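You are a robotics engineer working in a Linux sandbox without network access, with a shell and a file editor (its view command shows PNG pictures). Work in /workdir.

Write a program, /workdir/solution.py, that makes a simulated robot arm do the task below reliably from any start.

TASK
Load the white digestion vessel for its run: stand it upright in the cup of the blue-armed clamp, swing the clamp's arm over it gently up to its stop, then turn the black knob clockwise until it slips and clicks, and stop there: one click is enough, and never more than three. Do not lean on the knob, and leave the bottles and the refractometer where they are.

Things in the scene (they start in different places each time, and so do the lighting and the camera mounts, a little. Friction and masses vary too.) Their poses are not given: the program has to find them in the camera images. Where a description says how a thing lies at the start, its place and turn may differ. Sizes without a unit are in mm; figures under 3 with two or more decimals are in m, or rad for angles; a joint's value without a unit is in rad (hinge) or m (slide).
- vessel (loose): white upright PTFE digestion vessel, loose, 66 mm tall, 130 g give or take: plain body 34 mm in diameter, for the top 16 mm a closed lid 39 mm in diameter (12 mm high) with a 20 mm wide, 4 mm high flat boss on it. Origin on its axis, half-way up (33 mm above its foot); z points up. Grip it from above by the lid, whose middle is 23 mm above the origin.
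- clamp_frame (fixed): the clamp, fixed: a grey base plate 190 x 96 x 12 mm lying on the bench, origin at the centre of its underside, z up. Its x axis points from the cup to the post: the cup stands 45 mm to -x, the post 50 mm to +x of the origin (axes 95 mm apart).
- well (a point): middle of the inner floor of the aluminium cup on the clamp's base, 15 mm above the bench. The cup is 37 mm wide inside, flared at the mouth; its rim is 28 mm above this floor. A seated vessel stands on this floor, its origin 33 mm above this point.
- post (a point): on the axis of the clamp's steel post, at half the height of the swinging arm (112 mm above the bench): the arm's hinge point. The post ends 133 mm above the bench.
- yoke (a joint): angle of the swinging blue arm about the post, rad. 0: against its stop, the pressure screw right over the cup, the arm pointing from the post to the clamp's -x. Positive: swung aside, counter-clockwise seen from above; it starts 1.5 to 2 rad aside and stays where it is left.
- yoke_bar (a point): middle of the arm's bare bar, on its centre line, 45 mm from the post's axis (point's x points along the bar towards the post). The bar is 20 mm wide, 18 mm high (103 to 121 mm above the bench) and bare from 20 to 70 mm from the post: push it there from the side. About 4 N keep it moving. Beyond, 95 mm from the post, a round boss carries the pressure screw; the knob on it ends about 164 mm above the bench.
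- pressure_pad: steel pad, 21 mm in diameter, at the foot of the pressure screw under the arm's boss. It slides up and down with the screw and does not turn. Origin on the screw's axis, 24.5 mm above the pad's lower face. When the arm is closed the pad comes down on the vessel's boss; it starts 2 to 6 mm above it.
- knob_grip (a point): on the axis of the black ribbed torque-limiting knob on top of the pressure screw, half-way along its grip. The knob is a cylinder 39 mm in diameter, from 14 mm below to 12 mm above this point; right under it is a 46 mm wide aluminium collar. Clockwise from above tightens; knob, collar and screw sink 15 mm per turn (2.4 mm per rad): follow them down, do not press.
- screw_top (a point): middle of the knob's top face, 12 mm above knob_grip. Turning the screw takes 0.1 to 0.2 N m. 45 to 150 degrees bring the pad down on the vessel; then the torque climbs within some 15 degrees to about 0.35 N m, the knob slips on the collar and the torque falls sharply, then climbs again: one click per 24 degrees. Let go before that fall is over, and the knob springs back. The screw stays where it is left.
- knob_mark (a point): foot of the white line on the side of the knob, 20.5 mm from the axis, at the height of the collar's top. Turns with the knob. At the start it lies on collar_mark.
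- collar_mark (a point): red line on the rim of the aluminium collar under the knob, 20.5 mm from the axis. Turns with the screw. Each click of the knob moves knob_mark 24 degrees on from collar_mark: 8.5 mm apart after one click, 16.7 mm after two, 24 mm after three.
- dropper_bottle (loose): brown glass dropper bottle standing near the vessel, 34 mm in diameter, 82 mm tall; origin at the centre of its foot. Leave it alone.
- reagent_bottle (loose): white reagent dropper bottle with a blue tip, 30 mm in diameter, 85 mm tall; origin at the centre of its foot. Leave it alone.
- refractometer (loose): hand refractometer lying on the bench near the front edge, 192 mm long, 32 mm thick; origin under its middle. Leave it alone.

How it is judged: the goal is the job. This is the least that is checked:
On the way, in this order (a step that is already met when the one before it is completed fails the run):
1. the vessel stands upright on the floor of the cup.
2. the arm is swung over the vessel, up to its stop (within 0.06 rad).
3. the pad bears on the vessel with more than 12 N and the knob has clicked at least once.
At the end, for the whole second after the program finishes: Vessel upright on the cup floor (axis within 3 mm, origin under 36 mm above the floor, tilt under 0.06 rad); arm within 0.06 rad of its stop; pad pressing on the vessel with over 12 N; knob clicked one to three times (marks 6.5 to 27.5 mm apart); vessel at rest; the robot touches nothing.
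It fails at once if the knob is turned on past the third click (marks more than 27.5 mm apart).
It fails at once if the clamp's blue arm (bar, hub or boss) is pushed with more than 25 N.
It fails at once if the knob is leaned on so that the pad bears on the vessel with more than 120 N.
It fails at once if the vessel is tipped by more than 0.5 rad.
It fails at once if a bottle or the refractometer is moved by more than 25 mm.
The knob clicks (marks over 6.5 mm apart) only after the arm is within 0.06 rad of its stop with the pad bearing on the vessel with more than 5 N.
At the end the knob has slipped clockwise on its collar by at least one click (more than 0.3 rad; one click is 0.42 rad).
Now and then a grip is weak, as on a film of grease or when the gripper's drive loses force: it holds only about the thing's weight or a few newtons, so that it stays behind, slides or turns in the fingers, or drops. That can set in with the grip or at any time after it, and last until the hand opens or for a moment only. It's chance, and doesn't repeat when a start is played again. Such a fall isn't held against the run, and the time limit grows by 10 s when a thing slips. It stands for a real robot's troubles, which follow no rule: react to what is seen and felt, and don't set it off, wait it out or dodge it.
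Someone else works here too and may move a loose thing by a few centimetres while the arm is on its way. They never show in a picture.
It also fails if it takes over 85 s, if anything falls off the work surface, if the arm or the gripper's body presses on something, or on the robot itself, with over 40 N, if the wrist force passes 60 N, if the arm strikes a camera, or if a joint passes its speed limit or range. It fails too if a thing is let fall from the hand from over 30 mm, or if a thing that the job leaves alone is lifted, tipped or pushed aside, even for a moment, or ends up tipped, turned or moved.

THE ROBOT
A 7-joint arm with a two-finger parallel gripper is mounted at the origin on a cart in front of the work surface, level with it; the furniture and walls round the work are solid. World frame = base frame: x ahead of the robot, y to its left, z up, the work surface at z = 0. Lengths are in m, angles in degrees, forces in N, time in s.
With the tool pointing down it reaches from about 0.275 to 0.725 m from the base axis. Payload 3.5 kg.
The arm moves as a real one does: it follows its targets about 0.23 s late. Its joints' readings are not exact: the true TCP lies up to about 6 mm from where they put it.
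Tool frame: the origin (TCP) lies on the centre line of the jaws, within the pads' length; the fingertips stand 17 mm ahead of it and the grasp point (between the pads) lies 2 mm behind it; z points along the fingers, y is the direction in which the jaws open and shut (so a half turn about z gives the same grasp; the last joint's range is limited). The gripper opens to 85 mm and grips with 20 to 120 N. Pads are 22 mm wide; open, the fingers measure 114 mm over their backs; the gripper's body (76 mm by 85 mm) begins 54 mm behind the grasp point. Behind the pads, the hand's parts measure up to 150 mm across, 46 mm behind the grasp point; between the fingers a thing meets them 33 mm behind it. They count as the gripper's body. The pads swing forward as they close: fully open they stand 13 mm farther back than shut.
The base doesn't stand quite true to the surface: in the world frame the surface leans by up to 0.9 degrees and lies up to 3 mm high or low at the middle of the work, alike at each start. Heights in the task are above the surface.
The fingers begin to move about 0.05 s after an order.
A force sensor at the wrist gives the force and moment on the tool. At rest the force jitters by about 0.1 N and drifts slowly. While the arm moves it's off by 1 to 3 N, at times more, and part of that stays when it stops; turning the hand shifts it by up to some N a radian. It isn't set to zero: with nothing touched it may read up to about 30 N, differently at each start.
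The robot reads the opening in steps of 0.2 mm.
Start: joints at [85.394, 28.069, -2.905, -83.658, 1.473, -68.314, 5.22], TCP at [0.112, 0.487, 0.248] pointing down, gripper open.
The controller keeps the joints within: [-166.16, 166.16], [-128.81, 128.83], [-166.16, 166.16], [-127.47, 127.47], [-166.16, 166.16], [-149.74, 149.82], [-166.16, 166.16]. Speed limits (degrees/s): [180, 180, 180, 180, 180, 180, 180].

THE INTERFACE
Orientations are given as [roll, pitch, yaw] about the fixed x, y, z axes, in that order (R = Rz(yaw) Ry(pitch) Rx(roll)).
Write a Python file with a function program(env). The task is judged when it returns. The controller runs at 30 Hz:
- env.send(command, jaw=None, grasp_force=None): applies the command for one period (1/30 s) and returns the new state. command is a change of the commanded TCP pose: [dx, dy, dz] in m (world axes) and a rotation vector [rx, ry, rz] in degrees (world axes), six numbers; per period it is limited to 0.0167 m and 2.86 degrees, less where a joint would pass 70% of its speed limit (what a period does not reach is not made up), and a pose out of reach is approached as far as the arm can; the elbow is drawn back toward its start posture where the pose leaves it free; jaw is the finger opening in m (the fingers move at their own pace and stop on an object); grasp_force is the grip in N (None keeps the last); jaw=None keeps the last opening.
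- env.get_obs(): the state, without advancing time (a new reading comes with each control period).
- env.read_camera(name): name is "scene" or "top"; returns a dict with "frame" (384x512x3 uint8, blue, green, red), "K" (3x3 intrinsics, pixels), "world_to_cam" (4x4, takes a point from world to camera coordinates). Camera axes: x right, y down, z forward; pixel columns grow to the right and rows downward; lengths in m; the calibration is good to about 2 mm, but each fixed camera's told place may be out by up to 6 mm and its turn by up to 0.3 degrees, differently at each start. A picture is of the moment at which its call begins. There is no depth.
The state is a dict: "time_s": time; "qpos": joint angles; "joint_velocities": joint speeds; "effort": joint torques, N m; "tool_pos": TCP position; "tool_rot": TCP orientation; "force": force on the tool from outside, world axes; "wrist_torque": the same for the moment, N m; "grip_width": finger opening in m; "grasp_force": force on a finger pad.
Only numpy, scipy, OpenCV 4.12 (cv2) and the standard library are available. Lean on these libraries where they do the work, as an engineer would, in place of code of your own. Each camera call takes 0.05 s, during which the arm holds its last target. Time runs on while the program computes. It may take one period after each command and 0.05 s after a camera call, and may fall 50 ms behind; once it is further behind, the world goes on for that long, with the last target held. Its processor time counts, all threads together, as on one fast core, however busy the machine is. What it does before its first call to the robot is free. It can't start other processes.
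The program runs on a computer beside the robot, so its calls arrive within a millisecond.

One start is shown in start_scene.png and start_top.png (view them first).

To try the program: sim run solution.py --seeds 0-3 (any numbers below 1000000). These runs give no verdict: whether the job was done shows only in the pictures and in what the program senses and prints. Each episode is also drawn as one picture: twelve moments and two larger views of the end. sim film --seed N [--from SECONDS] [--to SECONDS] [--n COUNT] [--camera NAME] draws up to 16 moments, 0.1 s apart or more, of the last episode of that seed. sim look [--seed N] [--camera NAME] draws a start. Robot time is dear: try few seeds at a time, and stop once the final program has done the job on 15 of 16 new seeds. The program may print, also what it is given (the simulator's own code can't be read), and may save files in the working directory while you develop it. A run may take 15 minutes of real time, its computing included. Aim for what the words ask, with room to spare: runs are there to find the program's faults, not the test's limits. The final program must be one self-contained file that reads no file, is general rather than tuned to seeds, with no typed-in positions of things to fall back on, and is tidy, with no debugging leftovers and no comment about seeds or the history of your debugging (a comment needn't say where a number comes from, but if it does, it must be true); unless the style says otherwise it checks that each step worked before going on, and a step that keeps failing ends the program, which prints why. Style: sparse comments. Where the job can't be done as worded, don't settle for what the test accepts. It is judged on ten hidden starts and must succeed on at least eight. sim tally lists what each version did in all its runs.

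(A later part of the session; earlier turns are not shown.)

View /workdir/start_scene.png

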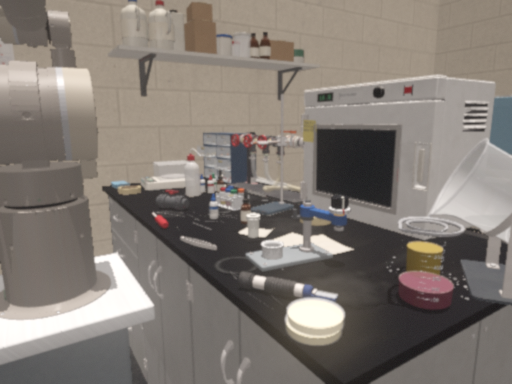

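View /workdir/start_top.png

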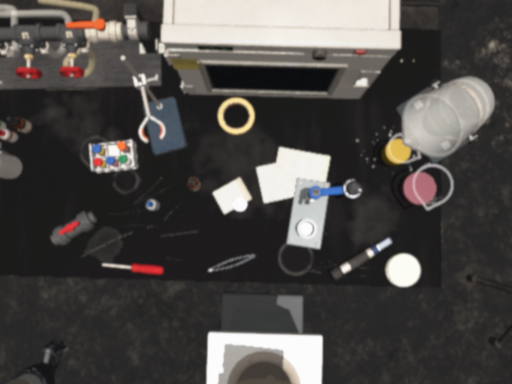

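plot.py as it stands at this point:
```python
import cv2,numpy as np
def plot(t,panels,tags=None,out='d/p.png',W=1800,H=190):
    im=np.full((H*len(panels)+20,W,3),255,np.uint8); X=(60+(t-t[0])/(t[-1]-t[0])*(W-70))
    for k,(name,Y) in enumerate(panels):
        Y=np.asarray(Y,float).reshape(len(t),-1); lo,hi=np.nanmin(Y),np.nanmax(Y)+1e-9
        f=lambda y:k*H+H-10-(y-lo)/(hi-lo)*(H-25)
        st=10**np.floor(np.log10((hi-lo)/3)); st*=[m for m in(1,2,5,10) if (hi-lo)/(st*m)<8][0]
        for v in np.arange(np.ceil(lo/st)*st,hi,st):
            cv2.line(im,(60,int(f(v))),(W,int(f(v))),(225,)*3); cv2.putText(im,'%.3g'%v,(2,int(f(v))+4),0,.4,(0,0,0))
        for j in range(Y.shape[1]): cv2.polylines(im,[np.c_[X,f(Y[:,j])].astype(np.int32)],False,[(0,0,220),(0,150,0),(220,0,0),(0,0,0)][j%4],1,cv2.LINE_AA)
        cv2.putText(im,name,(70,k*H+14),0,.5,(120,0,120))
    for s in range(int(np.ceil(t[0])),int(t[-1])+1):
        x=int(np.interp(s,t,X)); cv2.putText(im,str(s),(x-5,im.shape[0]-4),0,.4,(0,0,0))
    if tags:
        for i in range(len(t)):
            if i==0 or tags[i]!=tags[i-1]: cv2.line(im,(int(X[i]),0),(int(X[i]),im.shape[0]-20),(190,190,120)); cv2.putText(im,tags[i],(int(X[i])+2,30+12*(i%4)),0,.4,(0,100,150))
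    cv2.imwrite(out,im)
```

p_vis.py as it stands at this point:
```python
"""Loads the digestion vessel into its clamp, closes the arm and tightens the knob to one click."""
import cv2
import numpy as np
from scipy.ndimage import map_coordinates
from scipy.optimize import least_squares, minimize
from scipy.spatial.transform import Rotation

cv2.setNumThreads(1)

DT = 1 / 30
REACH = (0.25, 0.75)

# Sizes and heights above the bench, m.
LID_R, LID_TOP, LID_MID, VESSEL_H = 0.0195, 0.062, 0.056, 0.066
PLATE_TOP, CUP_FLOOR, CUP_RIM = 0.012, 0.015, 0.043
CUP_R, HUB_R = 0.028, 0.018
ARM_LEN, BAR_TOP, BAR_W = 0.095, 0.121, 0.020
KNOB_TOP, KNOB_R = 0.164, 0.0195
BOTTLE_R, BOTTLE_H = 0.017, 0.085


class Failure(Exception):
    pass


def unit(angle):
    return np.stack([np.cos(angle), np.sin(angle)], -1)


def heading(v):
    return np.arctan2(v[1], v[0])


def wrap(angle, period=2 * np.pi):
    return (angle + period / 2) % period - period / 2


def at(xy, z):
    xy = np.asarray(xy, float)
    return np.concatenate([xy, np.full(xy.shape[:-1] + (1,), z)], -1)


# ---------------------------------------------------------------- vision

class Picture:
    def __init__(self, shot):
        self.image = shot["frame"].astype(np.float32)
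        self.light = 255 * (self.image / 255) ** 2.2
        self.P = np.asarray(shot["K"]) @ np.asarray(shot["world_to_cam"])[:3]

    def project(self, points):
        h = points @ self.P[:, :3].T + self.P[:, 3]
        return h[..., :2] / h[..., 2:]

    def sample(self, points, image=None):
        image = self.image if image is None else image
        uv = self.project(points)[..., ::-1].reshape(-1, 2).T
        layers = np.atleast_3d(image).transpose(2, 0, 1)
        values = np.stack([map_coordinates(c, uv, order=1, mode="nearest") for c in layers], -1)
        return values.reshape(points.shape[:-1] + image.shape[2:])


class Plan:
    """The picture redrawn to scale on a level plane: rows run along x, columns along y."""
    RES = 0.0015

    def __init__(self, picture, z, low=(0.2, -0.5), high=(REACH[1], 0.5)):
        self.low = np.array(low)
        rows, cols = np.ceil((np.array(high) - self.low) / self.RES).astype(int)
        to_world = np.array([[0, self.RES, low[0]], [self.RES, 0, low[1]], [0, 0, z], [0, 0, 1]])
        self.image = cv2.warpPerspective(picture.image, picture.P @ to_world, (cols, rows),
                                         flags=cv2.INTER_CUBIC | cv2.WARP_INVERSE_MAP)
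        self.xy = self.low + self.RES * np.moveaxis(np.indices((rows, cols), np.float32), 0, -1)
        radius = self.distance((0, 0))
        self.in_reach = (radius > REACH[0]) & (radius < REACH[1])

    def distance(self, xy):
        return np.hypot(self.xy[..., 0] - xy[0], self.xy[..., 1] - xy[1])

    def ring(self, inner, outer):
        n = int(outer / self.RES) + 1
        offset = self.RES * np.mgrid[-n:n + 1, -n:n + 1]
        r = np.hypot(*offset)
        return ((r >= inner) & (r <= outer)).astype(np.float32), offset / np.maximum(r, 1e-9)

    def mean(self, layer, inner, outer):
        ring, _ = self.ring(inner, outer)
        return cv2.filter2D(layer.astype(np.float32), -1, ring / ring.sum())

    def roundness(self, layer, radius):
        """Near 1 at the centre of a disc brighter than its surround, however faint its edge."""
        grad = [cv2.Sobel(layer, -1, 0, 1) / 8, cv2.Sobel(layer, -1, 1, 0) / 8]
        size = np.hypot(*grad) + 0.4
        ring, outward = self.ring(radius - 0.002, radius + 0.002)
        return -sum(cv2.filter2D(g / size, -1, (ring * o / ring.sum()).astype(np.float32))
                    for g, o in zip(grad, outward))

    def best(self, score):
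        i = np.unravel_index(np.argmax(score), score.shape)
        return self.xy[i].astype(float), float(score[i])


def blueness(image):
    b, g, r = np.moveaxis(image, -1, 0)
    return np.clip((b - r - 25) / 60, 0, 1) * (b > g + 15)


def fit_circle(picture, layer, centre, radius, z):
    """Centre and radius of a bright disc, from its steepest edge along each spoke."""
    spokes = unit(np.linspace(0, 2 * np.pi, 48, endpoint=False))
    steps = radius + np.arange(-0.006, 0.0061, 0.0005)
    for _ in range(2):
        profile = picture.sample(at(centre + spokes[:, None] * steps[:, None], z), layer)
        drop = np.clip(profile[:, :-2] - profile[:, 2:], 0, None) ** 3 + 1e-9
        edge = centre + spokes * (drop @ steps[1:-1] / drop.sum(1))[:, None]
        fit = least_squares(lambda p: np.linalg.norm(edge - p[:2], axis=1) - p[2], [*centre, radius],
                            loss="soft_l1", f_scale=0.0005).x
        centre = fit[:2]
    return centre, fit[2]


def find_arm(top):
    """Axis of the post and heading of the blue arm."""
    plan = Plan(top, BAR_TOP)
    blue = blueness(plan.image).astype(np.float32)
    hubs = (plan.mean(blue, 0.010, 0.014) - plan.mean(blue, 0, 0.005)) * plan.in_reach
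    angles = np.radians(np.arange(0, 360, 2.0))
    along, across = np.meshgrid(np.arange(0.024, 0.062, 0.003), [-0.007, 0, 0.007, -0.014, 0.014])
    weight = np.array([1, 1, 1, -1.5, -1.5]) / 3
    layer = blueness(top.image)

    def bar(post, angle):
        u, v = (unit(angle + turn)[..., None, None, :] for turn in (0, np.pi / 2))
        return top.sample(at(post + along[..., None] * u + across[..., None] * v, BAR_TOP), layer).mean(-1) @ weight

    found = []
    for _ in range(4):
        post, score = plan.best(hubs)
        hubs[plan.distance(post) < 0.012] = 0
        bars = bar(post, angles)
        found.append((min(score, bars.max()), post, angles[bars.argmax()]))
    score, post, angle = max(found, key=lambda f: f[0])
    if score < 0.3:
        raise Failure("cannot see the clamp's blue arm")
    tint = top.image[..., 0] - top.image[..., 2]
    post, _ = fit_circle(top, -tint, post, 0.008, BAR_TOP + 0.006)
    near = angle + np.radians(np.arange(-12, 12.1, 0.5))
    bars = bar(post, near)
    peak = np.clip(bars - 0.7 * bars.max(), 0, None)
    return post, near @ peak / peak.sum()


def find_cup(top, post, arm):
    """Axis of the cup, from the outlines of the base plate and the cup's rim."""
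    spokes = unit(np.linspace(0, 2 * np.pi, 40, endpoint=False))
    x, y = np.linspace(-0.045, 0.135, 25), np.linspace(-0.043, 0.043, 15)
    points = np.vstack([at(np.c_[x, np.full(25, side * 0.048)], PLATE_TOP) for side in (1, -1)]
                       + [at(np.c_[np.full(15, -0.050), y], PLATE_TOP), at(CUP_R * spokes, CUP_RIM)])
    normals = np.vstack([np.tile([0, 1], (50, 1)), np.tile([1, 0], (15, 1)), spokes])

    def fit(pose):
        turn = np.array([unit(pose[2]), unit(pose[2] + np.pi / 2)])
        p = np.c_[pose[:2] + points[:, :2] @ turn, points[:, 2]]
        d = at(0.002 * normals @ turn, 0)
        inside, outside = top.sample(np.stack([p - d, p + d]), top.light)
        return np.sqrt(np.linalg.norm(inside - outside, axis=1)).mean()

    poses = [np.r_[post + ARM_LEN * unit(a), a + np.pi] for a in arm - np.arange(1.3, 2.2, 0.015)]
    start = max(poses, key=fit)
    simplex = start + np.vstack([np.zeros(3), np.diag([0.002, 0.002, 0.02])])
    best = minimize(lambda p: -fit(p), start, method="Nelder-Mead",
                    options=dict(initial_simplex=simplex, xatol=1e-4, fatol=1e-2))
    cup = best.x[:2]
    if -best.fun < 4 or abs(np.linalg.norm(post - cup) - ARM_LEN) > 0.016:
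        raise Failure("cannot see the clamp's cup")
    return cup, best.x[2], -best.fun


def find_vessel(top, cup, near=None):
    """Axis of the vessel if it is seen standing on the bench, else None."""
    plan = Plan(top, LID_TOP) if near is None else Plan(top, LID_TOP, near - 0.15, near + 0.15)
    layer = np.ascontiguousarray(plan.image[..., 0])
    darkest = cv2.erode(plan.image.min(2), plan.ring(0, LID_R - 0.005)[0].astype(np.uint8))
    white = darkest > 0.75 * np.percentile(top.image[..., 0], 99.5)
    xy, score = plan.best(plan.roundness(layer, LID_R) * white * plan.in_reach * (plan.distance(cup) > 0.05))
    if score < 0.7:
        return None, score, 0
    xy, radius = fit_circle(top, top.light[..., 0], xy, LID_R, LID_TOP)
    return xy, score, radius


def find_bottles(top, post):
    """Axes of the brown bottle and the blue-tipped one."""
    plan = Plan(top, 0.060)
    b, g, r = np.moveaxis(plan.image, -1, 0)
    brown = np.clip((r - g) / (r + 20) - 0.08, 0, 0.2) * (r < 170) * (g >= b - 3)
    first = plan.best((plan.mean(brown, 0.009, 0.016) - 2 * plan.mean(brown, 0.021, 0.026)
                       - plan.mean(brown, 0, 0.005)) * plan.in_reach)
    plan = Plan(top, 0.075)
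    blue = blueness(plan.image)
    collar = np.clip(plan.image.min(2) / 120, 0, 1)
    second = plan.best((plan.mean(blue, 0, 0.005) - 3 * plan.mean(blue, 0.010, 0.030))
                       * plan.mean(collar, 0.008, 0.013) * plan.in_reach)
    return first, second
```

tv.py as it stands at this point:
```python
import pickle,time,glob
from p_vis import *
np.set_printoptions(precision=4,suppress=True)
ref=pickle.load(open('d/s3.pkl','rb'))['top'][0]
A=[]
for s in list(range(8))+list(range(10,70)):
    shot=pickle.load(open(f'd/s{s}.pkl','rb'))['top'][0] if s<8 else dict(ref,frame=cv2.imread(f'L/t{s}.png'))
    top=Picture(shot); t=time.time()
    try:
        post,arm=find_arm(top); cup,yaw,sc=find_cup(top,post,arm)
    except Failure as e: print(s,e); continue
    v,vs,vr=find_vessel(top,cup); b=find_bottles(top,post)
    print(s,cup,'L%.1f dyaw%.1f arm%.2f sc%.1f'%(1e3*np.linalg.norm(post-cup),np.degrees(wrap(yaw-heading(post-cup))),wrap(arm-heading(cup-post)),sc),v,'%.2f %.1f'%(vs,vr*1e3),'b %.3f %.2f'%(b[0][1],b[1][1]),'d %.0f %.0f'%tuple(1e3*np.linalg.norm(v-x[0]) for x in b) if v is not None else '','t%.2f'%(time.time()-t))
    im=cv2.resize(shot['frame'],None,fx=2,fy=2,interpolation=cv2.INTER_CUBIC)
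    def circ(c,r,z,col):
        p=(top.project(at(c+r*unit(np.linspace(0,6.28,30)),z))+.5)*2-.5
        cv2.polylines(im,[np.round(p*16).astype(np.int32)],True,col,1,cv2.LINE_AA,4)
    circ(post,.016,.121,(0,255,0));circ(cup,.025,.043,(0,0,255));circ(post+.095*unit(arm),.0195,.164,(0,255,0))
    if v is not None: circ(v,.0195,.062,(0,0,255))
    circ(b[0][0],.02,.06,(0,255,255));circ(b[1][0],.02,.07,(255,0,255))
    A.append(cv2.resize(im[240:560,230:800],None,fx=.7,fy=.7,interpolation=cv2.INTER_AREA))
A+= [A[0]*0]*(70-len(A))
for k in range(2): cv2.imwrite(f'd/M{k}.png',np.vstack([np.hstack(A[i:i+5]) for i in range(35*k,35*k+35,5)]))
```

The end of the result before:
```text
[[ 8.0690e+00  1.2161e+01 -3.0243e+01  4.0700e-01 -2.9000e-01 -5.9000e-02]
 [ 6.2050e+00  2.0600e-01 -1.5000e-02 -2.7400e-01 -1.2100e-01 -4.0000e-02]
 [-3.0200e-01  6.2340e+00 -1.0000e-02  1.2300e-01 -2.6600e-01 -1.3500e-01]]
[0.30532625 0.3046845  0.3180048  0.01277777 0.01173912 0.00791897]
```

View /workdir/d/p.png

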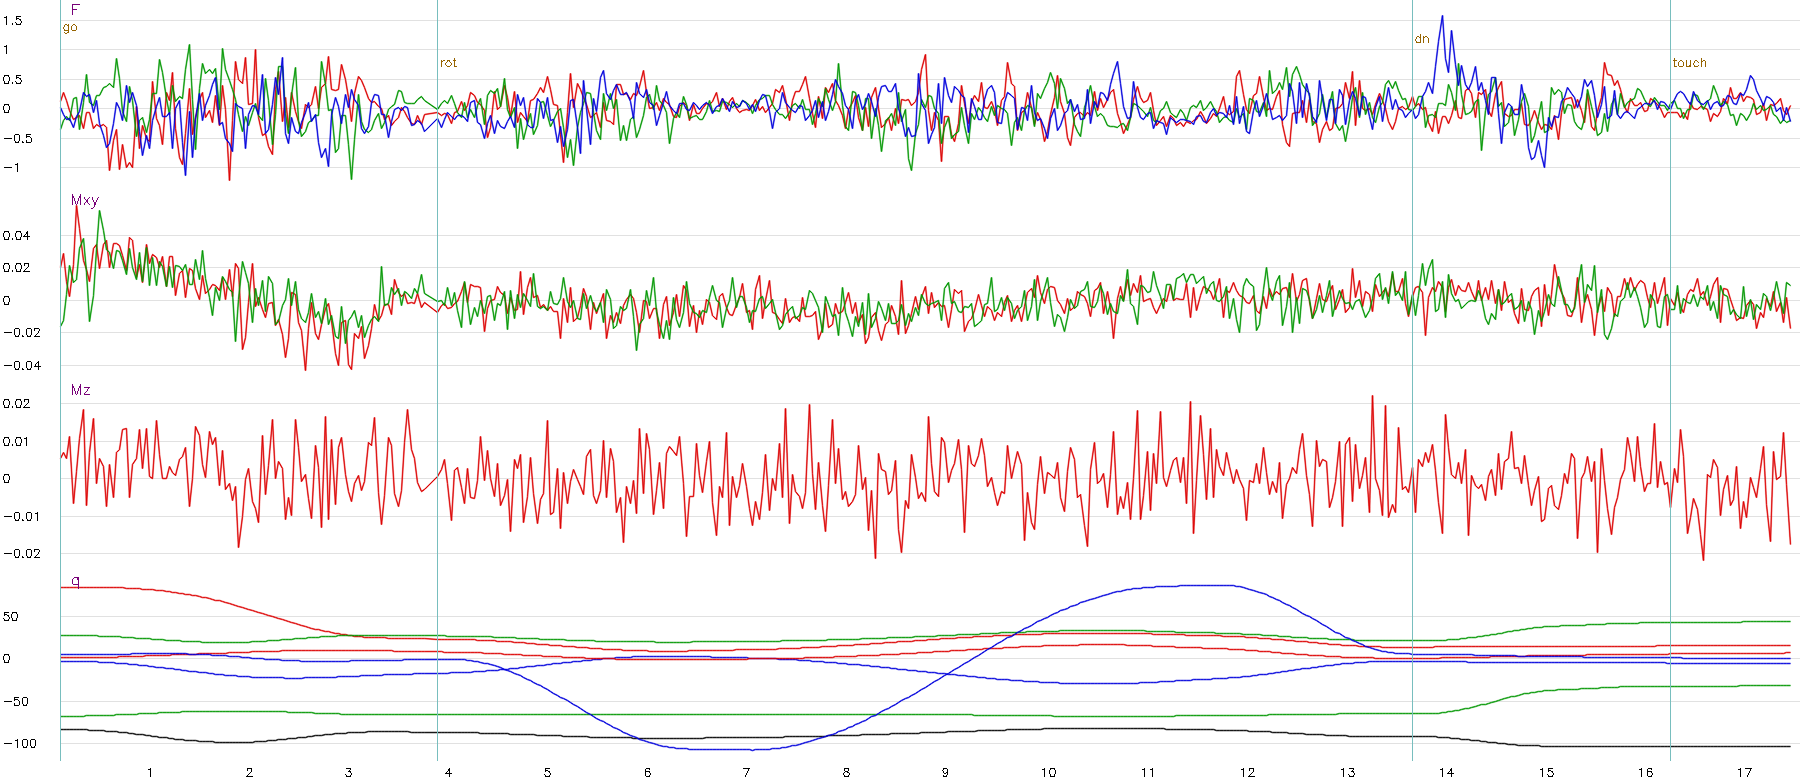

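```bash
cd /workdir; python3 - <<'E'
s=open('p_vis.py').read()
s=s[:s.index('def find_vessel')]
s=s.replace("return cup, best.x[2], -best.fun","return cup").replace("> 0.016:","> 0.010:")
s=s.replace('''    def best(self, score):''','''    def peaks(self, score, floor, count, apart):
        score, found = score * self.in_reach, []
        while len(found) < count:
            i = np.unravel_index(np.argmax(score), score.shape)
            if score[i] <= floor:
                break
            found.append((self.xy[i].astype(float), float(score[i])))
            score[self.distance(self.xy[i]) < apart] = 0
        return found
@@''')
a=s.index('@@');b=s.index('def blueness');s=s[:a]+'\n\n'+s[b:]
s=s.replace("hubs = (plan.mean(blue, 0.010, 0.014) - plan.mean(blue, 0, 0.005)) * plan.in_reach","hubs = plan.mean(blue, 0.011, 0.015) - plan.mean(blue, 0, 0.005)")
s=s.replace('''    for _ in range(4):
        post, score = plan.best(hubs)
        hubs[plan.distance(post) < 0.012] = 0
''','''    for post, score in plan.peaks(hubs, 0.1, 4, 0.012):
''').replace("max(found, key=lambda f: f[0])","max(found, key=lambda f: f[0], default=(0, None, None))")
s+='''def find_vessel(top, fixed):
    """Axis of the vessel if it is seen standing clear of the `fixed` points, else None."""
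    plan = Plan(top, LID_TOP)
    blue, _, red = cv2.split(plan.image)
    darkest = cv2.erode(plan.image.min(2), plan.ring(0, LID_R - 0.005)[0].astype(np.uint8))
    allowed = darkest > 0.75 * np.percentile(top.image[..., 0], 99.5)
    for xy in fixed:
        allowed &= plan.distance(xy) > 0.04
    # On cream paper the lid shows mainly by being bluer.
    score = np.maximum(plan.roundness(blue, LID_R), plan.roundness(2 * blue - red, LID_R))
    for xy, sc in plan.peaks(score * allowed, 0.7, 2, 0.02):
        xy, radius = fit_circle(top, 2 * top.light[..., 0] - top.light[..., 2], xy, LID_R, LID_TOP)
        if abs(radius - LID_R) < 0.002:
            return xy
    return None


def find_bottles(top):
    """Axes of whatever looks like the brown bottle or the blue-tipped one."""
    plan = Plan(top, 0.060)
    b, g, r = cv2.split(plan.image)
    brown = np.clip((r - g) / (r + 20) - 0.08, 0, 0.2) * (r < 170) * (g >= b - 3)
    score = plan.mean(brown, 0.009, 0.016) - 2 * plan.mean(brown, 0.021, 0.026) - plan.mean(brown, 0, 0.005)
    found = plan.peaks(score, 0.04, 4, 0.03)
    plan = Plan(top, 0.075)
    blue = blueness(plan.image)
    shoulder = plan.mean(np.clip(plan.image.min(2) / 120, 0, 1), 0.008, 0.013)
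    found += plan.peaks((plan.mean(blue, 0, 0.005) - 3 * plan.mean(blue, 0.010, 0.030)) * shoulder, 0.35, 4, 0.03)
    return [xy for xy, _ in found]


def has_changed(before, after, xy):
    """Whether a white thing has come or gone at xy between two side views; shadows do not count."""
    corners = before.project(np.array([[*(xy + 0.026 * unit(a)), z] for a in np.arange(0, 6.2, 0.5)
                                       for z in (0, VESSEL_H)]))
    (u0, v0), (u1, v1) = np.maximum(corners.min(0), 0).astype(int), corners.max(0).astype(int) + 1
    a, b = (p.image[v0:v1, u0:u1].mean(2) for p in (before, after))
    return int(((np.minimum(a, b) < 0.5 * np.maximum(a, b)) & (abs(a - b) > 50)).sum())
'''
open('p_vis.py','w').write(s)
E
cat > tv.py <<'E'
import pickle,time,glob
from p_vis import *
np.set_printoptions(precision=4,suppress=True)
ref=pickle.load(open('d/s3.pkl','rb'))['top'][0]
A=[]
for s in list(range(8))+list(range(10,70)):
    shot=pickle.load(open(f'd/s{s}.pkl','rb'))['top'][0] if s<8 else dict(ref,frame=cv2.imread(f'L/t{s}.png'))
    top=Picture(shot); t=time.time()
    try:
        post,arm=find_arm(top); cup=find_cup(top,post,arm)
    except Failure as e: print(s,e); continue
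    v=find_vessel(top,[cup,post,post+.095*unit(arm)]); b=find_bottles(top)
    if v is None or len(b)<2: print(s,v,b)
    im=cv2.resize(shot['frame'],None,fx=2,fy=2,interpolation=cv2.INTER_CUBIC)
    def circ(c,r,z,col):
        p=(top.project(at(c+r*unit(np.linspace(0,6.28,30)),z))+.5)*2-.5
        cv2.polylines(im,[np.round(p*16).astype(np.int32)],True,col,1,cv2.LINE_AA,4)
    circ(post,.018,.121,(0,255,0));circ(cup,.028,.043,(0,0,255));circ(post+.095*unit(arm),.0195,.164,(0,255,0))
    if v is not None: circ(v,.0195,.062,(0,0,255))
    for x in b: circ(x,.025,.065,(0,255,255))
    A.append(cv2.resize(im[240:560,230:800],None,fx=.7,fy=.7,interpolation=cv2.INTER_AREA))
A+= [A[0]*0]*(70-len(A))
for k in range(2): cv2.imwrite(f'd/M{k}.png',np.vstack([np.hstack(A[i:i+5]) for i in range(35*k,35*k+35,5)]))
E
python3 tv.py
```

View /workdir/d/M1.png

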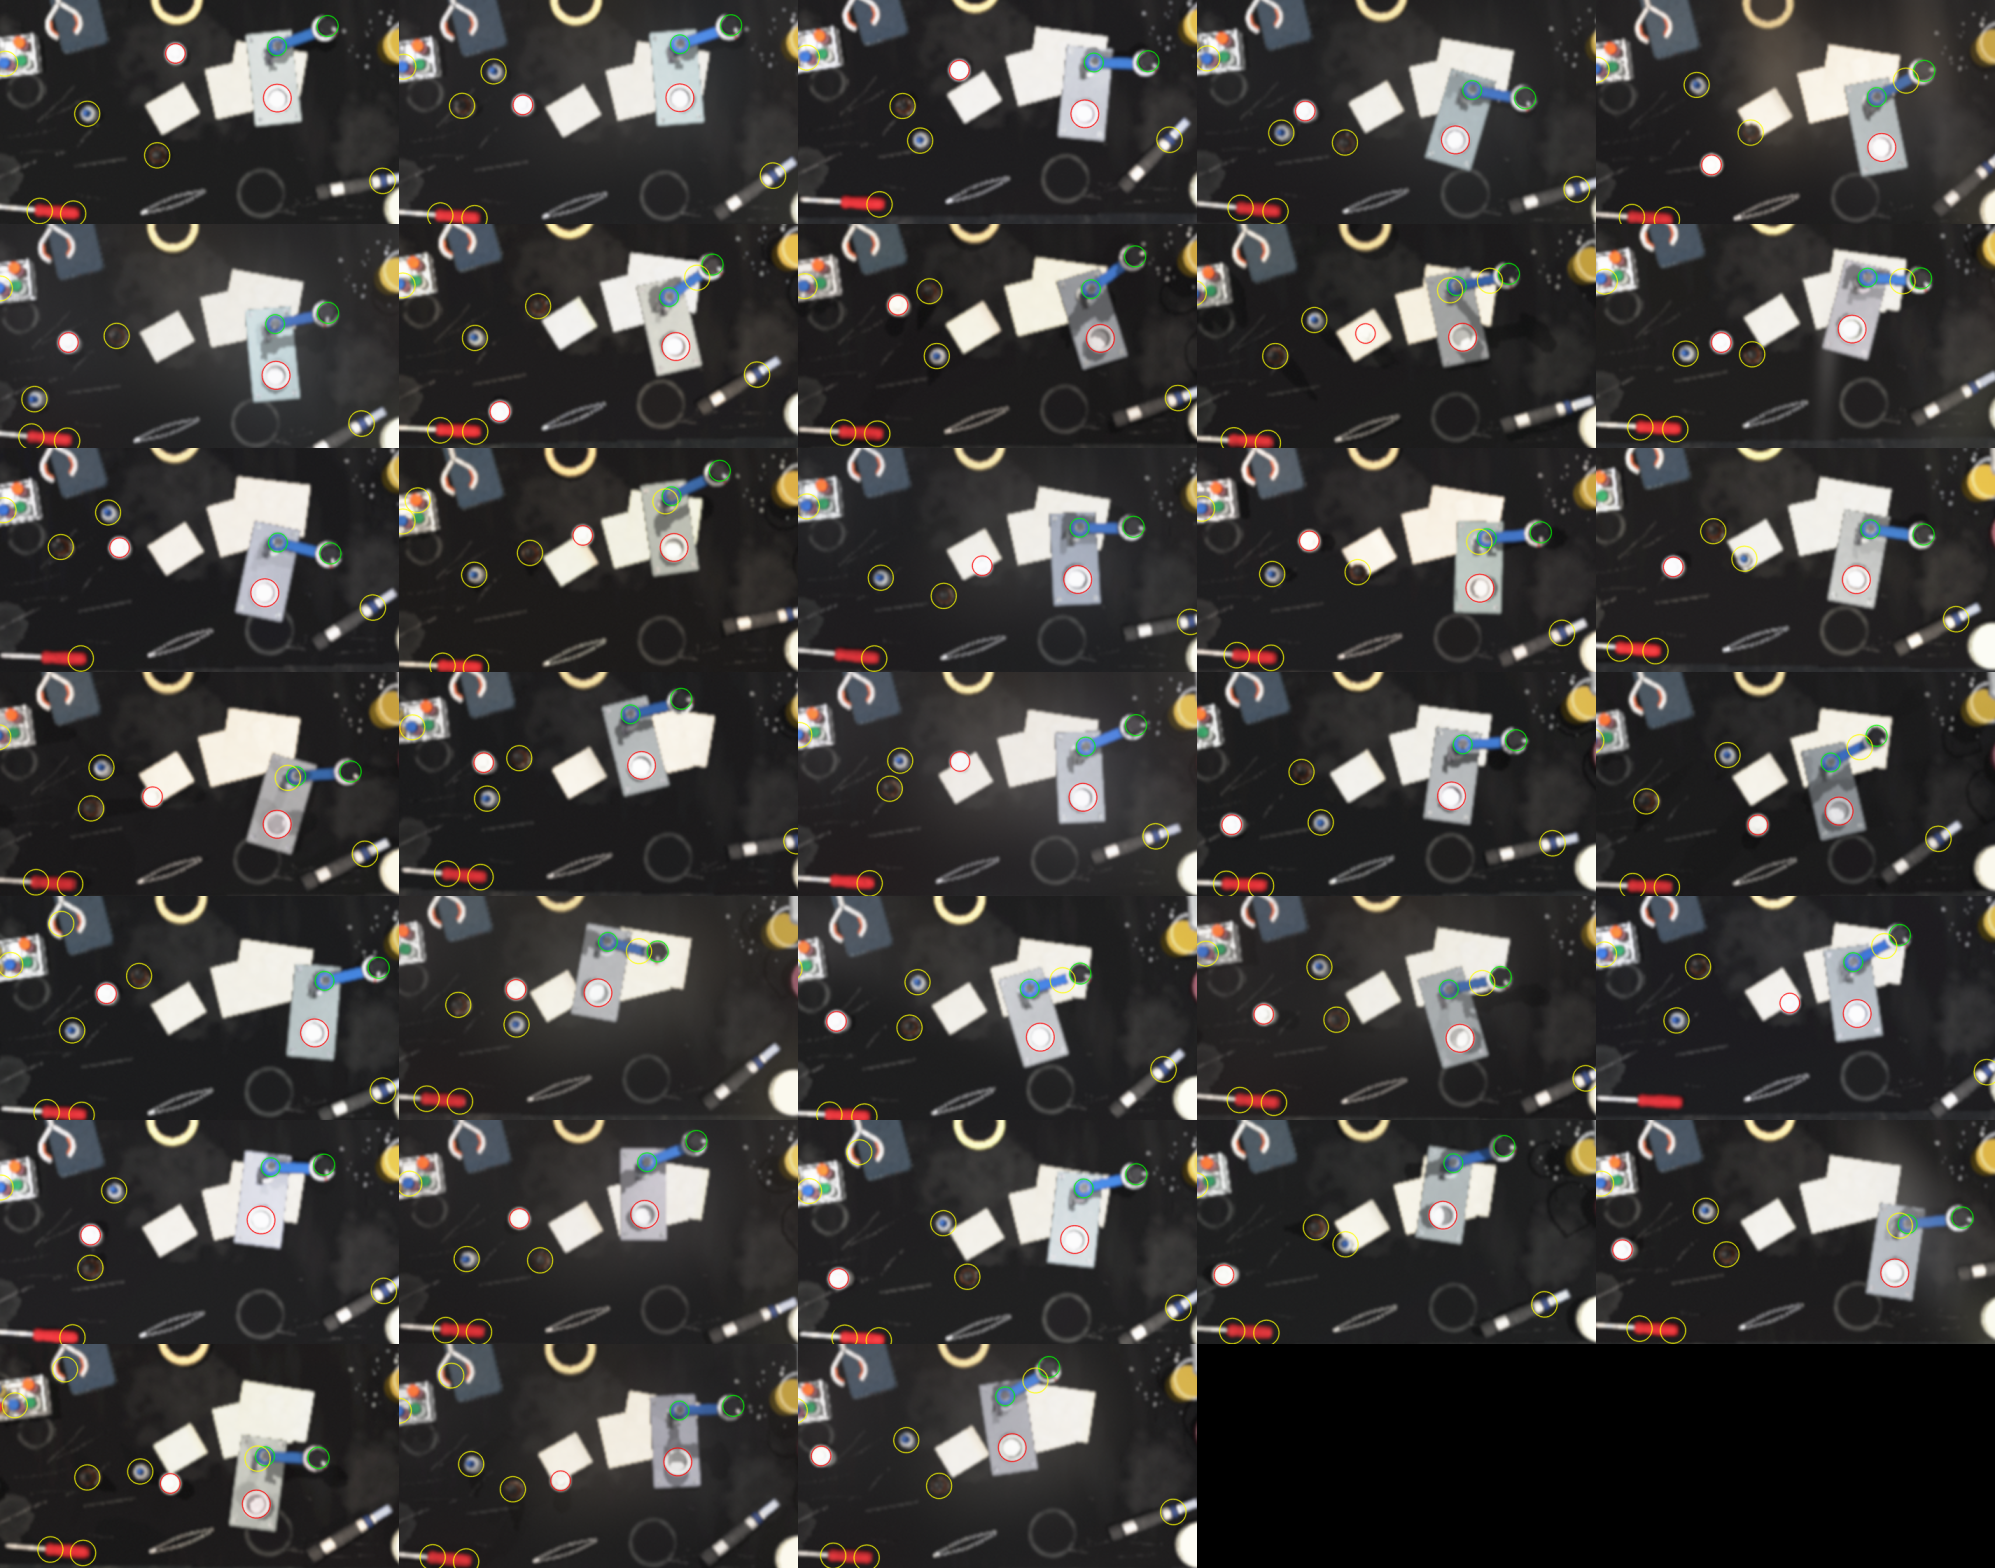

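```bash
cd /workdir; cat > p_mot.py <<'E'


# ---------------------------------------------------------------- robot

def pointing_down(yaw):
    return Rotation.from_euler("xyz", [np.pi, 0, yaw])


def deadband(force, width):
    return force - np.clip(force, -width, width)


class Robot:
    """Tool-down motion, with the wrist sensor's bias modelled as a function of yaw."""

    def __init__(self, env):
        self.env = env
        self.obs = env.get_obs()
        self.rot = Rotation.from_euler("xyz", self.obs["tool_rot"], degrees=True)
        self.free_readings = []
        self.bias = np.vstack([self.raw, np.zeros((2, 6))])
        self.recent = deque(maxlen=6)
        self.trail = deque(maxlen=15)
        for _ in range(15):
            self.obs = env.send(np.zeros(6))
        self.pos, self.yaw = self.tcp, np.radians(self.obs["tool_rot"][2])
        self.rot = Rotation.from_euler("xyz", self.obs["tool_rot"], degrees=True)

    @property
    def tcp(self):
        return np.array(self.obs["tool_pos"])

    @property
    def true_yaw(self):
        return self.yaw + wrap(np.radians(self.obs["tool_rot"][2]) - self.yaw)

    @property
    def width(self):
        return self.obs["grip_width"]

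    @property
    def raw(self):
        return np.r_[self.obs["force"], self.obs["wrist_torque"]]

    @property
    def harmonics(self):
        return np.r_[1, unit(np.radians(self.obs["tool_rot"][2]))]

    @property
    def wrench(self):
        return self.raw - self.harmonics @ self.bias

    @property
    def force(self):
        return self.wrench[:3]

    def look(self, camera):
        return Picture(self.env.read_camera(camera))

    def step(self, pos=None, yaw=None, jaw=None, grip=None):
        pos = self.pos if pos is None else np.array(pos)
        yaw = self.yaw if yaw is None else yaw
        rot = pointing_down(yaw)
        turn = (rot * self.rot.inv()).as_rotvec(degrees=True)
        self.obs = self.env.send(np.r_[pos - self.pos, turn], jaw, grip)
        self.pos, self.yaw, self.rot = pos, yaw, rot
        self.recent.append(np.r_[self.harmonics, self.raw])
        self.trail.append(pos)
        if np.linalg.norm(np.array(self.trail) - self.tcp, axis=1).min() > 0.025:
            raise Failure("the arm is not following its commands")

    def wait(self, seconds):
        for _ in range(round(seconds / DT)):
            self.step()

    def set_jaw(self, opening):
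        self.step(jaw=opening)
        for _ in range(25):
            if abs(self.width - opening) < 0.002:
                break
            self.step()

    def fit_bias(self):
        data = np.array(self.free_readings)
        ridge = np.diag([0, 0.05, 0.05])
        self.bias = np.linalg.solve(data[:, :3].T @ data[:, :3] + ridge, data[:, :3].T @ data[:, 3:])

    def tare(self, settle=0.45):
        self.wait(settle)
        self.fit_bias()
        mean = np.mean(self.recent, 0)
        self.bias[0] += mean[3:] - mean[:3] @ self.bias

    def back_off(self, direction, distance=0.002):
        """Cancels the motion still under way and eases off a contact."""
        here = self.tcp - distance * direction
        while np.linalg.norm(here - self.pos) > 1e-6:
            gap = here - self.pos
            self.step(self.pos + gap * min(1, 0.012 / np.linalg.norm(gap)))
        self.wait(0.2)

    def move(self, pos, yaw=None, speed=0.3, stop=None, free=False):
        """Smooth straight move; False if `stop` cut it short. `free`: the empty hand is clear of everything."""
        start, start_yaw = self.pos, self.yaw
        span, turn = np.asarray(pos) - start, 0 if yaw is None else yaw - start_yaw
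        length = np.linalg.norm(span)
        steps = int(max(1.5 * length / speed, np.sqrt(6 * length / 1.0), 1.5 * abs(turn) / 1.45, 0.15) / DT) + 1
        for i in range(1, steps + 1):
            s = (i / steps) ** 2 * (3 - 2 * i / steps)
            self.step(start + s * span, start_yaw + s * turn)
            if free:
                self.free_readings.append(self.recent[-1])
                if len(self.free_readings) % 5 == 0:
                    self.fit_bias()
            if stop is not None and stop():
                self.back_off(span / max(length, 1e-9))
                return False
            if np.linalg.norm(self.force) > 20:
                self.back_off(span / max(length, 1e-9), 0.005)
                raise Failure("the hand ran into something")
        return True

    def rise(self, z, **options):
        return self.move(at(self.pos[:2], max(z, self.pos[2])), **options)

    def lower(self, z, speed):
        """Guarded descent; False if something is in the way."""
        def touched():
            return np.linalg.norm(self.force) > 4
        if not self.move(at(self.pos[:2], z), speed=speed, stop=touched):
            return False
        for _ in range(8):
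            self.step()
            if touched():
                self.back_off(-UP)
                return False
        return True

    def feel_down(self, lowest, speed=0.007, give=0.0):
        """Creeps down, yielding sideways by `give` m/s per N; the TCP's height at contact, or None."""
        while self.pos[2] > lowest:
            force = self.force
            if force[2] > 2.5:
                z = self.tcp[2]
                self.back_off(-UP, 0.0005)
                return z
            self.step(self.pos + DT * at(give * deadband(force[:2], 0.6), -speed))
        return None

    def pinch(self, diameter):
        """Closes until one finger touches a fixed round thing; its offset along the jaws, or None."""
        axis, opening = unit(self.yaw + np.pi / 2), self.width
        while opening > diameter - 0.006:
            opening -= 0.001
            self.step(jaw=opening, grip=20)
            push = self.force[:2] @ axis
            if abs(push) > 0.9 or self.obs["grasp_force"] > 1:
                print("pinch", self.width, push, self.obs["grasp_force"]) #DBG
                return np.sign(push) * max(self.width - diameter, 0) / 2
        return None

    def yaw_near(self, yaw, wanted):
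        """The equivalent grasp yaw closest to `wanted`."""
        return wanted + wrap(yaw - wanted, np.pi)


# ---------------------------------------------------------------- job

class Job:
    def __init__(self, env):
        self.robot = Robot(env)
        top = self.robot.look("top")
        self.post, self.arm = find_arm(top)
        self.cup = find_cup(top, self.post, self.arm)
        self.clamp_yaw = heading(self.post - self.cup)
        self.fixed = [self.cup, self.post, self.post + ARM_LEN * unit(self.arm)]
        self.camera = top.origin
        self.vessel = find_vessel(top, self.fixed)
        self.bottles = []
        self.note_bottles(top)
        # From the camera's idea of a place, with heights above the bench, to the arm's.
        self.shift = np.zeros(3)
        print("seen", self.cup, self.post, self.arm, self.vessel) #DBG

    def place(self, xy, z):
        return at(xy, z) + self.shift

    def height(self, z):
        return z + self.shift[2]

    def note_bottles(self, top):
        self.bottles += [b for b in find_bottles(top) if np.linalg.norm(b - self.post) > ARM_LEN]

    def feel_cup(self):
        """Measures the camera-to-arm error by touching the clamp's base and cup."""
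        r = self.robot
        yaw = r.yaw_near(self.clamp_yaw, heading(self.cup))
        r.move(self.place(self.cup, TRAVEL_Z), yaw, speed=0.4, free=True)
        r.move(self.place(self.cup, CUP_RIM + 0.025), free=True)
        r.tare()
        for _ in range(3):
            if r.lower(PLATE_TOP + TIP_OPEN + 0.011, speed=0.04):
                break
            # A finger has come down on the rim: the moment tells which.
            lean = np.mean(r.recent, 0)
            raise Failure("finger on rim")
        z = r.feel_down(PLATE_TOP + TIP_OPEN - 0.014)
        if z is None:
            raise Failure("did not feel the clamp's base")
        self.shift[2] = z - PLATE_TOP - TIP_OPEN
        r.move(at(r.pos[:2], self.height(0.040)))
        axes, offsets = [], []
        for turn in (0, np.pi / 4):
            r.move(r.pos, yaw + turn, free=True)
            r.tare()
            axis, here = unit(r.yaw + np.pi / 2), r.tcp[:2]
            offset = r.pinch(2 * CUP_R)
            if offset is None:
                raise Failure("did not feel the cup")
            axes.append(axis)
            offsets.append(here @ axis + offset)
            r.step(jaw=JAW_OPEN)
            r.move(r.pos + at(offset * axis, 0))
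        self.shift[:2] = np.linalg.solve(axes, offsets) - self.cup
        print("shift", self.shift * 1e3) #DBG
        if CHECK: #DBG
            for turn in (np.pi / 4, 0): #DBG
                r.move(self.place(self.cup, 0.040), yaw + turn); r.tare(); r.pinch(0.05); r.set_jaw(JAW_OPEN) #DBG
        if np.linalg.norm(self.shift) > 0.03:
            raise Failure("the cup is not where it was seen")

    def look_for_vessel(self):
        """Looks from a pose close to the vessel that keeps the wrist out of the top camera's way."""
        r = self.robot
        sight = self.vessel + (self.camera[:2] - self.vessel) * (TRAVEL_Z + WRIST_H) / self.camera[2]
        radius = max(np.linalg.norm(sight) - 0.11, 0.29)
        r.rise(self.height(0.13))
        r.move(at(radius * unit(heading(sight)), TRAVEL_Z), self.grasp_yaw(), free=True)
        r.wait(0.25)
        top, side = r.look("top"), r.look("scene")
        self.note_bottles(top)
        return find_vessel(top, self.fixed), side

    def grasp_yaw(self):
        """The yaw nearest the clamp's that leaves the fingers room among the neighbours."""
        yaws = self.robot.yaw_near(self.clamp_yaw, heading(self.cup)) + np.radians(np.arange(-90, 90, 5))
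        things = np.array(self.bottles + [self.post]) - self.vessel
        beside = np.abs(things @ unit(yaws).T) - 0.018
        beyond = np.abs(things @ unit(yaws + np.pi / 2).T) - 0.062
        room = np.hypot(np.maximum(beside, 0), np.maximum(beyond, 0)).min(0) - BOTTLE_R
        return yaws[np.argmax(np.minimum(room, 0.035) - 0.002 * abs(yaws - yaws.mean()))]

    def holds_lid(self):
        return abs(self.robot.width - 2 * LID_R) < 0.003

    def pick(self):
        r = self.robot
        seen, side = self.look_for_vessel()
        if seen is None:
            raise Failure("cannot see the vessel standing on the bench")
        print("moved", (seen - self.vessel) * 1e3, r.obs["time_s"]) #DBG
        self.vessel = seen
        r.move(self.place(seen, 0.115), self.grasp_yaw(), free=True)
        r.tare(0.35)
        print("change", has_changed(side, r.look("scene"), seen)) #DBG
        if not r.lower(self.height(GRASP_Z), speed=0.07):
            return False
        print("change", has_changed(side, r.look("scene"), seen)) #DBG
        for opening in np.arange(r.width, 0.034, -0.002):
            r.step(jaw=opening, grip=GRIP)
        r.step(jaw=0)
        r.wait(0.35)
        print("grip", r.width, r.obs["grasp_force"], r.force) #DBG
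        return self.holds_lid()

    def carry(self):
        r = self.robot
        yaw = r.yaw_near(self.clamp_yaw, r.yaw)
        side = unit(self.clamp_yaw + np.pi / 2)
        gate = self.cup + 0.08 * side * np.sign((self.vessel - self.cup) @ side)
        z = GRASP_Z + 0.11
        def lost():
            return not self.holds_lid()
        return (r.rise(self.height(z), stop=lost)
                and r.move(self.place(gate, z), yaw, speed=0.25, stop=lost)
                and r.move(self.place(self.cup, GRASP_Z + CUP_RIM + 0.026), stop=lost))

    def seat(self):
        r = self.robot
        r.tare()
        floor = self.height(GRASP_Z + CUP_FLOOR)
        r.lower(self.height(GRASP_Z + CUP_RIM + 0.004), speed=0.05)
        z = r.feel_down(floor + 0.009, speed=0.014, give=0.001)
        if z is None:
            z = r.feel_down(floor - 0.010, give=0.001)
        print("seat", z and (z - floor) * 1e3, (r.tcp[:2] - self.cup - self.shift[:2]) * 1e3) #DBG
        r.set_jaw(0.06)
        return True

    def load(self):
        if not (self.pick() and self.carry() and self.seat()):
            raise Failure("load")

    def swing(self):
        """Pushes the bar round with the shut fingers until it meets its stop."""
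        r = self.robot
        closed = self.clamp_yaw + np.pi
        base_yaw = r.yaw_near(self.clamp_yaw, heading(self.cup))

        def pusher(angle, z, gap=0.0):
            along, behind = unit(closed + angle), unit(closed + angle + np.pi / 2)
            return self.place(self.post + PUSH_R * along + (BAR_W / 2 + FINGER_T + gap) * behind, z)

        angle = wrap(self.arm - closed)
        r.rise(self.height(TRAVEL_Z), free=True)
        r.step(jaw=0)
        r.move(pusher(angle, TRAVEL_Z, 0.012), base_yaw + angle, free=True)
        r.tare(0.35)
        if not r.lower(self.height(PUSH_Z), speed=0.08):
            raise Failure("no room for the fingers beside the bar")
        r.move(pusher(angle, PUSH_Z, 0.003), speed=0.03)
        drag, rate = [], 0.0
        while True:
            rate = min(rate + 0.03, np.interp(angle, [0.08, 0.4], [0.10, 0.5]))
            angle -= rate * DT
            r.step(pusher(angle, PUSH_Z, 0.003), base_yaw + angle)
            behind = unit(closed + angle + np.pi / 2)
            push = r.force[:2] @ behind
            if angle > 0.3:
                drag.append(push)
            limit = 14 if angle > 0.3 else min(np.median(drag) + 5, 14)
            if push > limit or np.linalg.norm(r.force) > 18 or angle < -0.45:
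                break
        print("swing", angle, r.true_yaw - base_yaw, np.median(drag), r.force) #DBG
        r.back_off(at(-behind, 0), 0.005)
        r.rise(self.height(TRAVEL_Z), free=True)

    def tighten(self):
        r = self.robot
        base_yaw = r.yaw_near(self.clamp_yaw, heading(self.cup))
        r.step(jaw=0.062)
        r.move(self.place(self.cup, TRAVEL_Z), base_yaw - 0.9, free=True)
        r.move(r.pos, base_yaw + np.pi / 2, free=True)
        r.tare(0.35)
        if not r.lower(self.height(KNOB_Z), speed=0.05):
            raise Failure("the knob is not over the cup")
        r.tare(0.2)
        offset = r.pinch(2 * KNOB_R)
        print("knob", offset) #DBG
        r.move(r.pos + at(offset * unit(r.yaw + np.pi / 2), 0))
        r.wait(0.15)
        to_stop = at(unit(self.clamp_yaw + np.pi / 2), 0)
        give = np.array([0.0005, 0.0005, 0.00025])
        opening = r.width
        for i in range(18):
            opening = opening - 0.0007 if i < 10 else 0
            r.step(r.pos + DT * give * deadband(r.force, 0.5), jaw=opening, grip=KNOB_GRIP)
        print("kgrip", r.width, r.obs["grasp_force"], r.force) #DBG
        start, climb, rate = r.yaw, None, 0
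        while start - r.yaw < 3.9:
            torque = r.wrench[5]
            if climb is None and torque > 0.29:
                climb = r.true_yaw
            if climb is not None and climb - r.yaw > np.radians(48):
                break
            rate = min(rate + 0.05, 0.5 if climb is None else 0.3)
            sink = PITCH * rate if climb is None else 0
            r.step(r.pos + DT * (give * deadband(r.force + 2 * to_stop, 0.5) - sink * UP), r.yaw - rate * DT)
        r.wait(0.5)
        r.set_jaw(0.062)
        r.rise(self.height(TRAVEL_Z + 0.02))


def program(env):
    try:
        job = Job(env)
        job.feel_cup()
        job.load()
        job.swing()
        job.tighten()
    except Failure as why:
        print("Stopped:", why)
E
python3 - <<'E'
s=open('p_vis.py').read()
s=s.replace('import cv2\n','from collections import deque\n\nimport cv2\n',1)
s=s.replace('''        self.P = np''','''        self.origin = np.linalg.inv(shot["world_to_cam"])[:3, 3]
        self.P = np''')
s=s.replace('''BOTTLE_R, BOTTLE_H = 0.017, 0.085
''','''PITCH = 0.0024
BOTTLE_R, BOTTLE_H = 0.017, 0.085

# The hand, m and N.
JAW_OPEN, TIP_OPEN, TIP_SHUT, FINGER_T, WRIST_H = 0.085, 0.004, 0.017, 0.010, 0.41
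GRIP, KNOB_GRIP = 60, 60

# TCP heights above the bench, and the radius at which the bar is pushed, m.
TRAVEL_Z, GRASP_Z, PUSH_Z, KNOB_Z = 0.200, 0.054, 0.122, 0.160
PUSH_R = 0.047
CHECK = True #DBG
''').replace("REACH = (0.25, 0.75)","UP = np.array([0.0, 0.0, 1.0])\nREACH = (0.25, 0.75)")
open('p_vis.py','w').write(s)
E
cat p_vis.py p_mot.py > work.py
cat > dev.py <<'E'
exec(open('/workdir/work.py').read())
import pickle,sys,traceback
np.set_printoptions(precision=3,suppress=True)
_prog=program; LOG=[]; SHOTS=[]; BOT=[]
_step=Robot.step
def step(self,*a,**k):
    try: _step(self,*a,**k)
    finally:
        f=sys._getframe(1)
        while f and not isinstance(f.f_locals.get('self'),Job): f=f.f_back
        LOG.append((f.f_code.co_name if f else 'end',self.pos,self.yaw,self.wrench,self.obs)); BOT[:]=[self]
Robot.step=step
_look=Robot.look
def look(self,c):
    s=self.env.read_camera(c); SHOTS.append((self.obs['time_s'],c,s)); return Picture(s)
Robot.look=look
exec(open('/workdir/hook.py').read())
def program(env):
    try:
        _prog(env); r=BOT[0]; print('END t=%.1f'%r.obs['time_s'])
        if r.pos[2]>.19:
            r.move(at((.29,.05),.22)); r.wait(.3); r.look('top'); r.look('scene')
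    except Exception: print(traceback.format_exc())
    k='%d'%(abs(LOG[0][4]['force'][0])*1e4); print('log',k)
    pickle.dump((LOG,SHOTS),open('/workdir/d/r_%s.pkl'%k,'wb'))
E
: > hook.py
cat > pl.py <<'E'
import pickle,sys
from plot import *
log,sh=pickle.load(open(f'd/r_{sys.argv[1]}.pkl','rb'))
if len(sys.argv)>2: log=[l for l in log if l[0] in sys.argv[2].split(',')]
g=lambda k:np.array([l[4][k] for l in log]); t=g('time_s'); P=np.array([l[1] for l in log]);W=np.array([l[3] for l in log])
p=g('tool_pos')*1e3
plot(t,[('xy',p[:,:2]-np.median(p[:,:2],0)),('z',p[:,2]),('q7,yaw',np.c_[g('qpos')[:,6],g('tool_rot')[:,2]]),('F',W[:,:3]),('Mz',W[:,5]),('w,gf',np.c_[g('grip_width')*1e3,g('grasp_force')])],[l[0] for l in log],out=sys.argv[3] if len(sys.argv)>3 else 'd/p.png')
E
sim run dev.py --seeds 0
```

```text
seed 0: ran (57.29 s, 0.31 s of it while the program computed)
  peaks (forces smoothed over 0.04 s; joint_speed as a share of its limit): {'wrist_N': 14.89, 'joint_speed': 0.42}
  printed:
    seen [0.453 0.037] [0.546 0.046] 4.859043162867656 [0.41  0.264]
    pinch 0.070716 -2.487386659466124 1.313289888203144
    pinch 0.056274 2.2838763830271316 1.2156437616795301
    shift [ 3.331 -2.238  0.897]
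    pinch 0.055278 1.524082851331509 0.8626214938703924
    pinch 0.061419999999999995 -1.1062706528935398 0.8229208085685968
    moved [0.018 0.023] 19.0917
    change 0
    change 19
    grip 0.037018 59.78409469127655 [-0.884 -0.529  6.012]
    seat 28.587732567305526 [1.218 2.943]
    swing -0.015862679315744015 0.0009257650017698987 6.431331541191937 [ -0.751 -11.903  -4.68 ]
    pinch 0.051294 2.9150798102486957 1.3908782601356506
    knob 0.006147
    kgrip 0.036851999999999996 62.139930725097656 [0.088 0.23  2.537]
    END t=54.6
    log 93039
seed 0 drawn, picture: /workdir/pics/film_12_0.png
1 run
```

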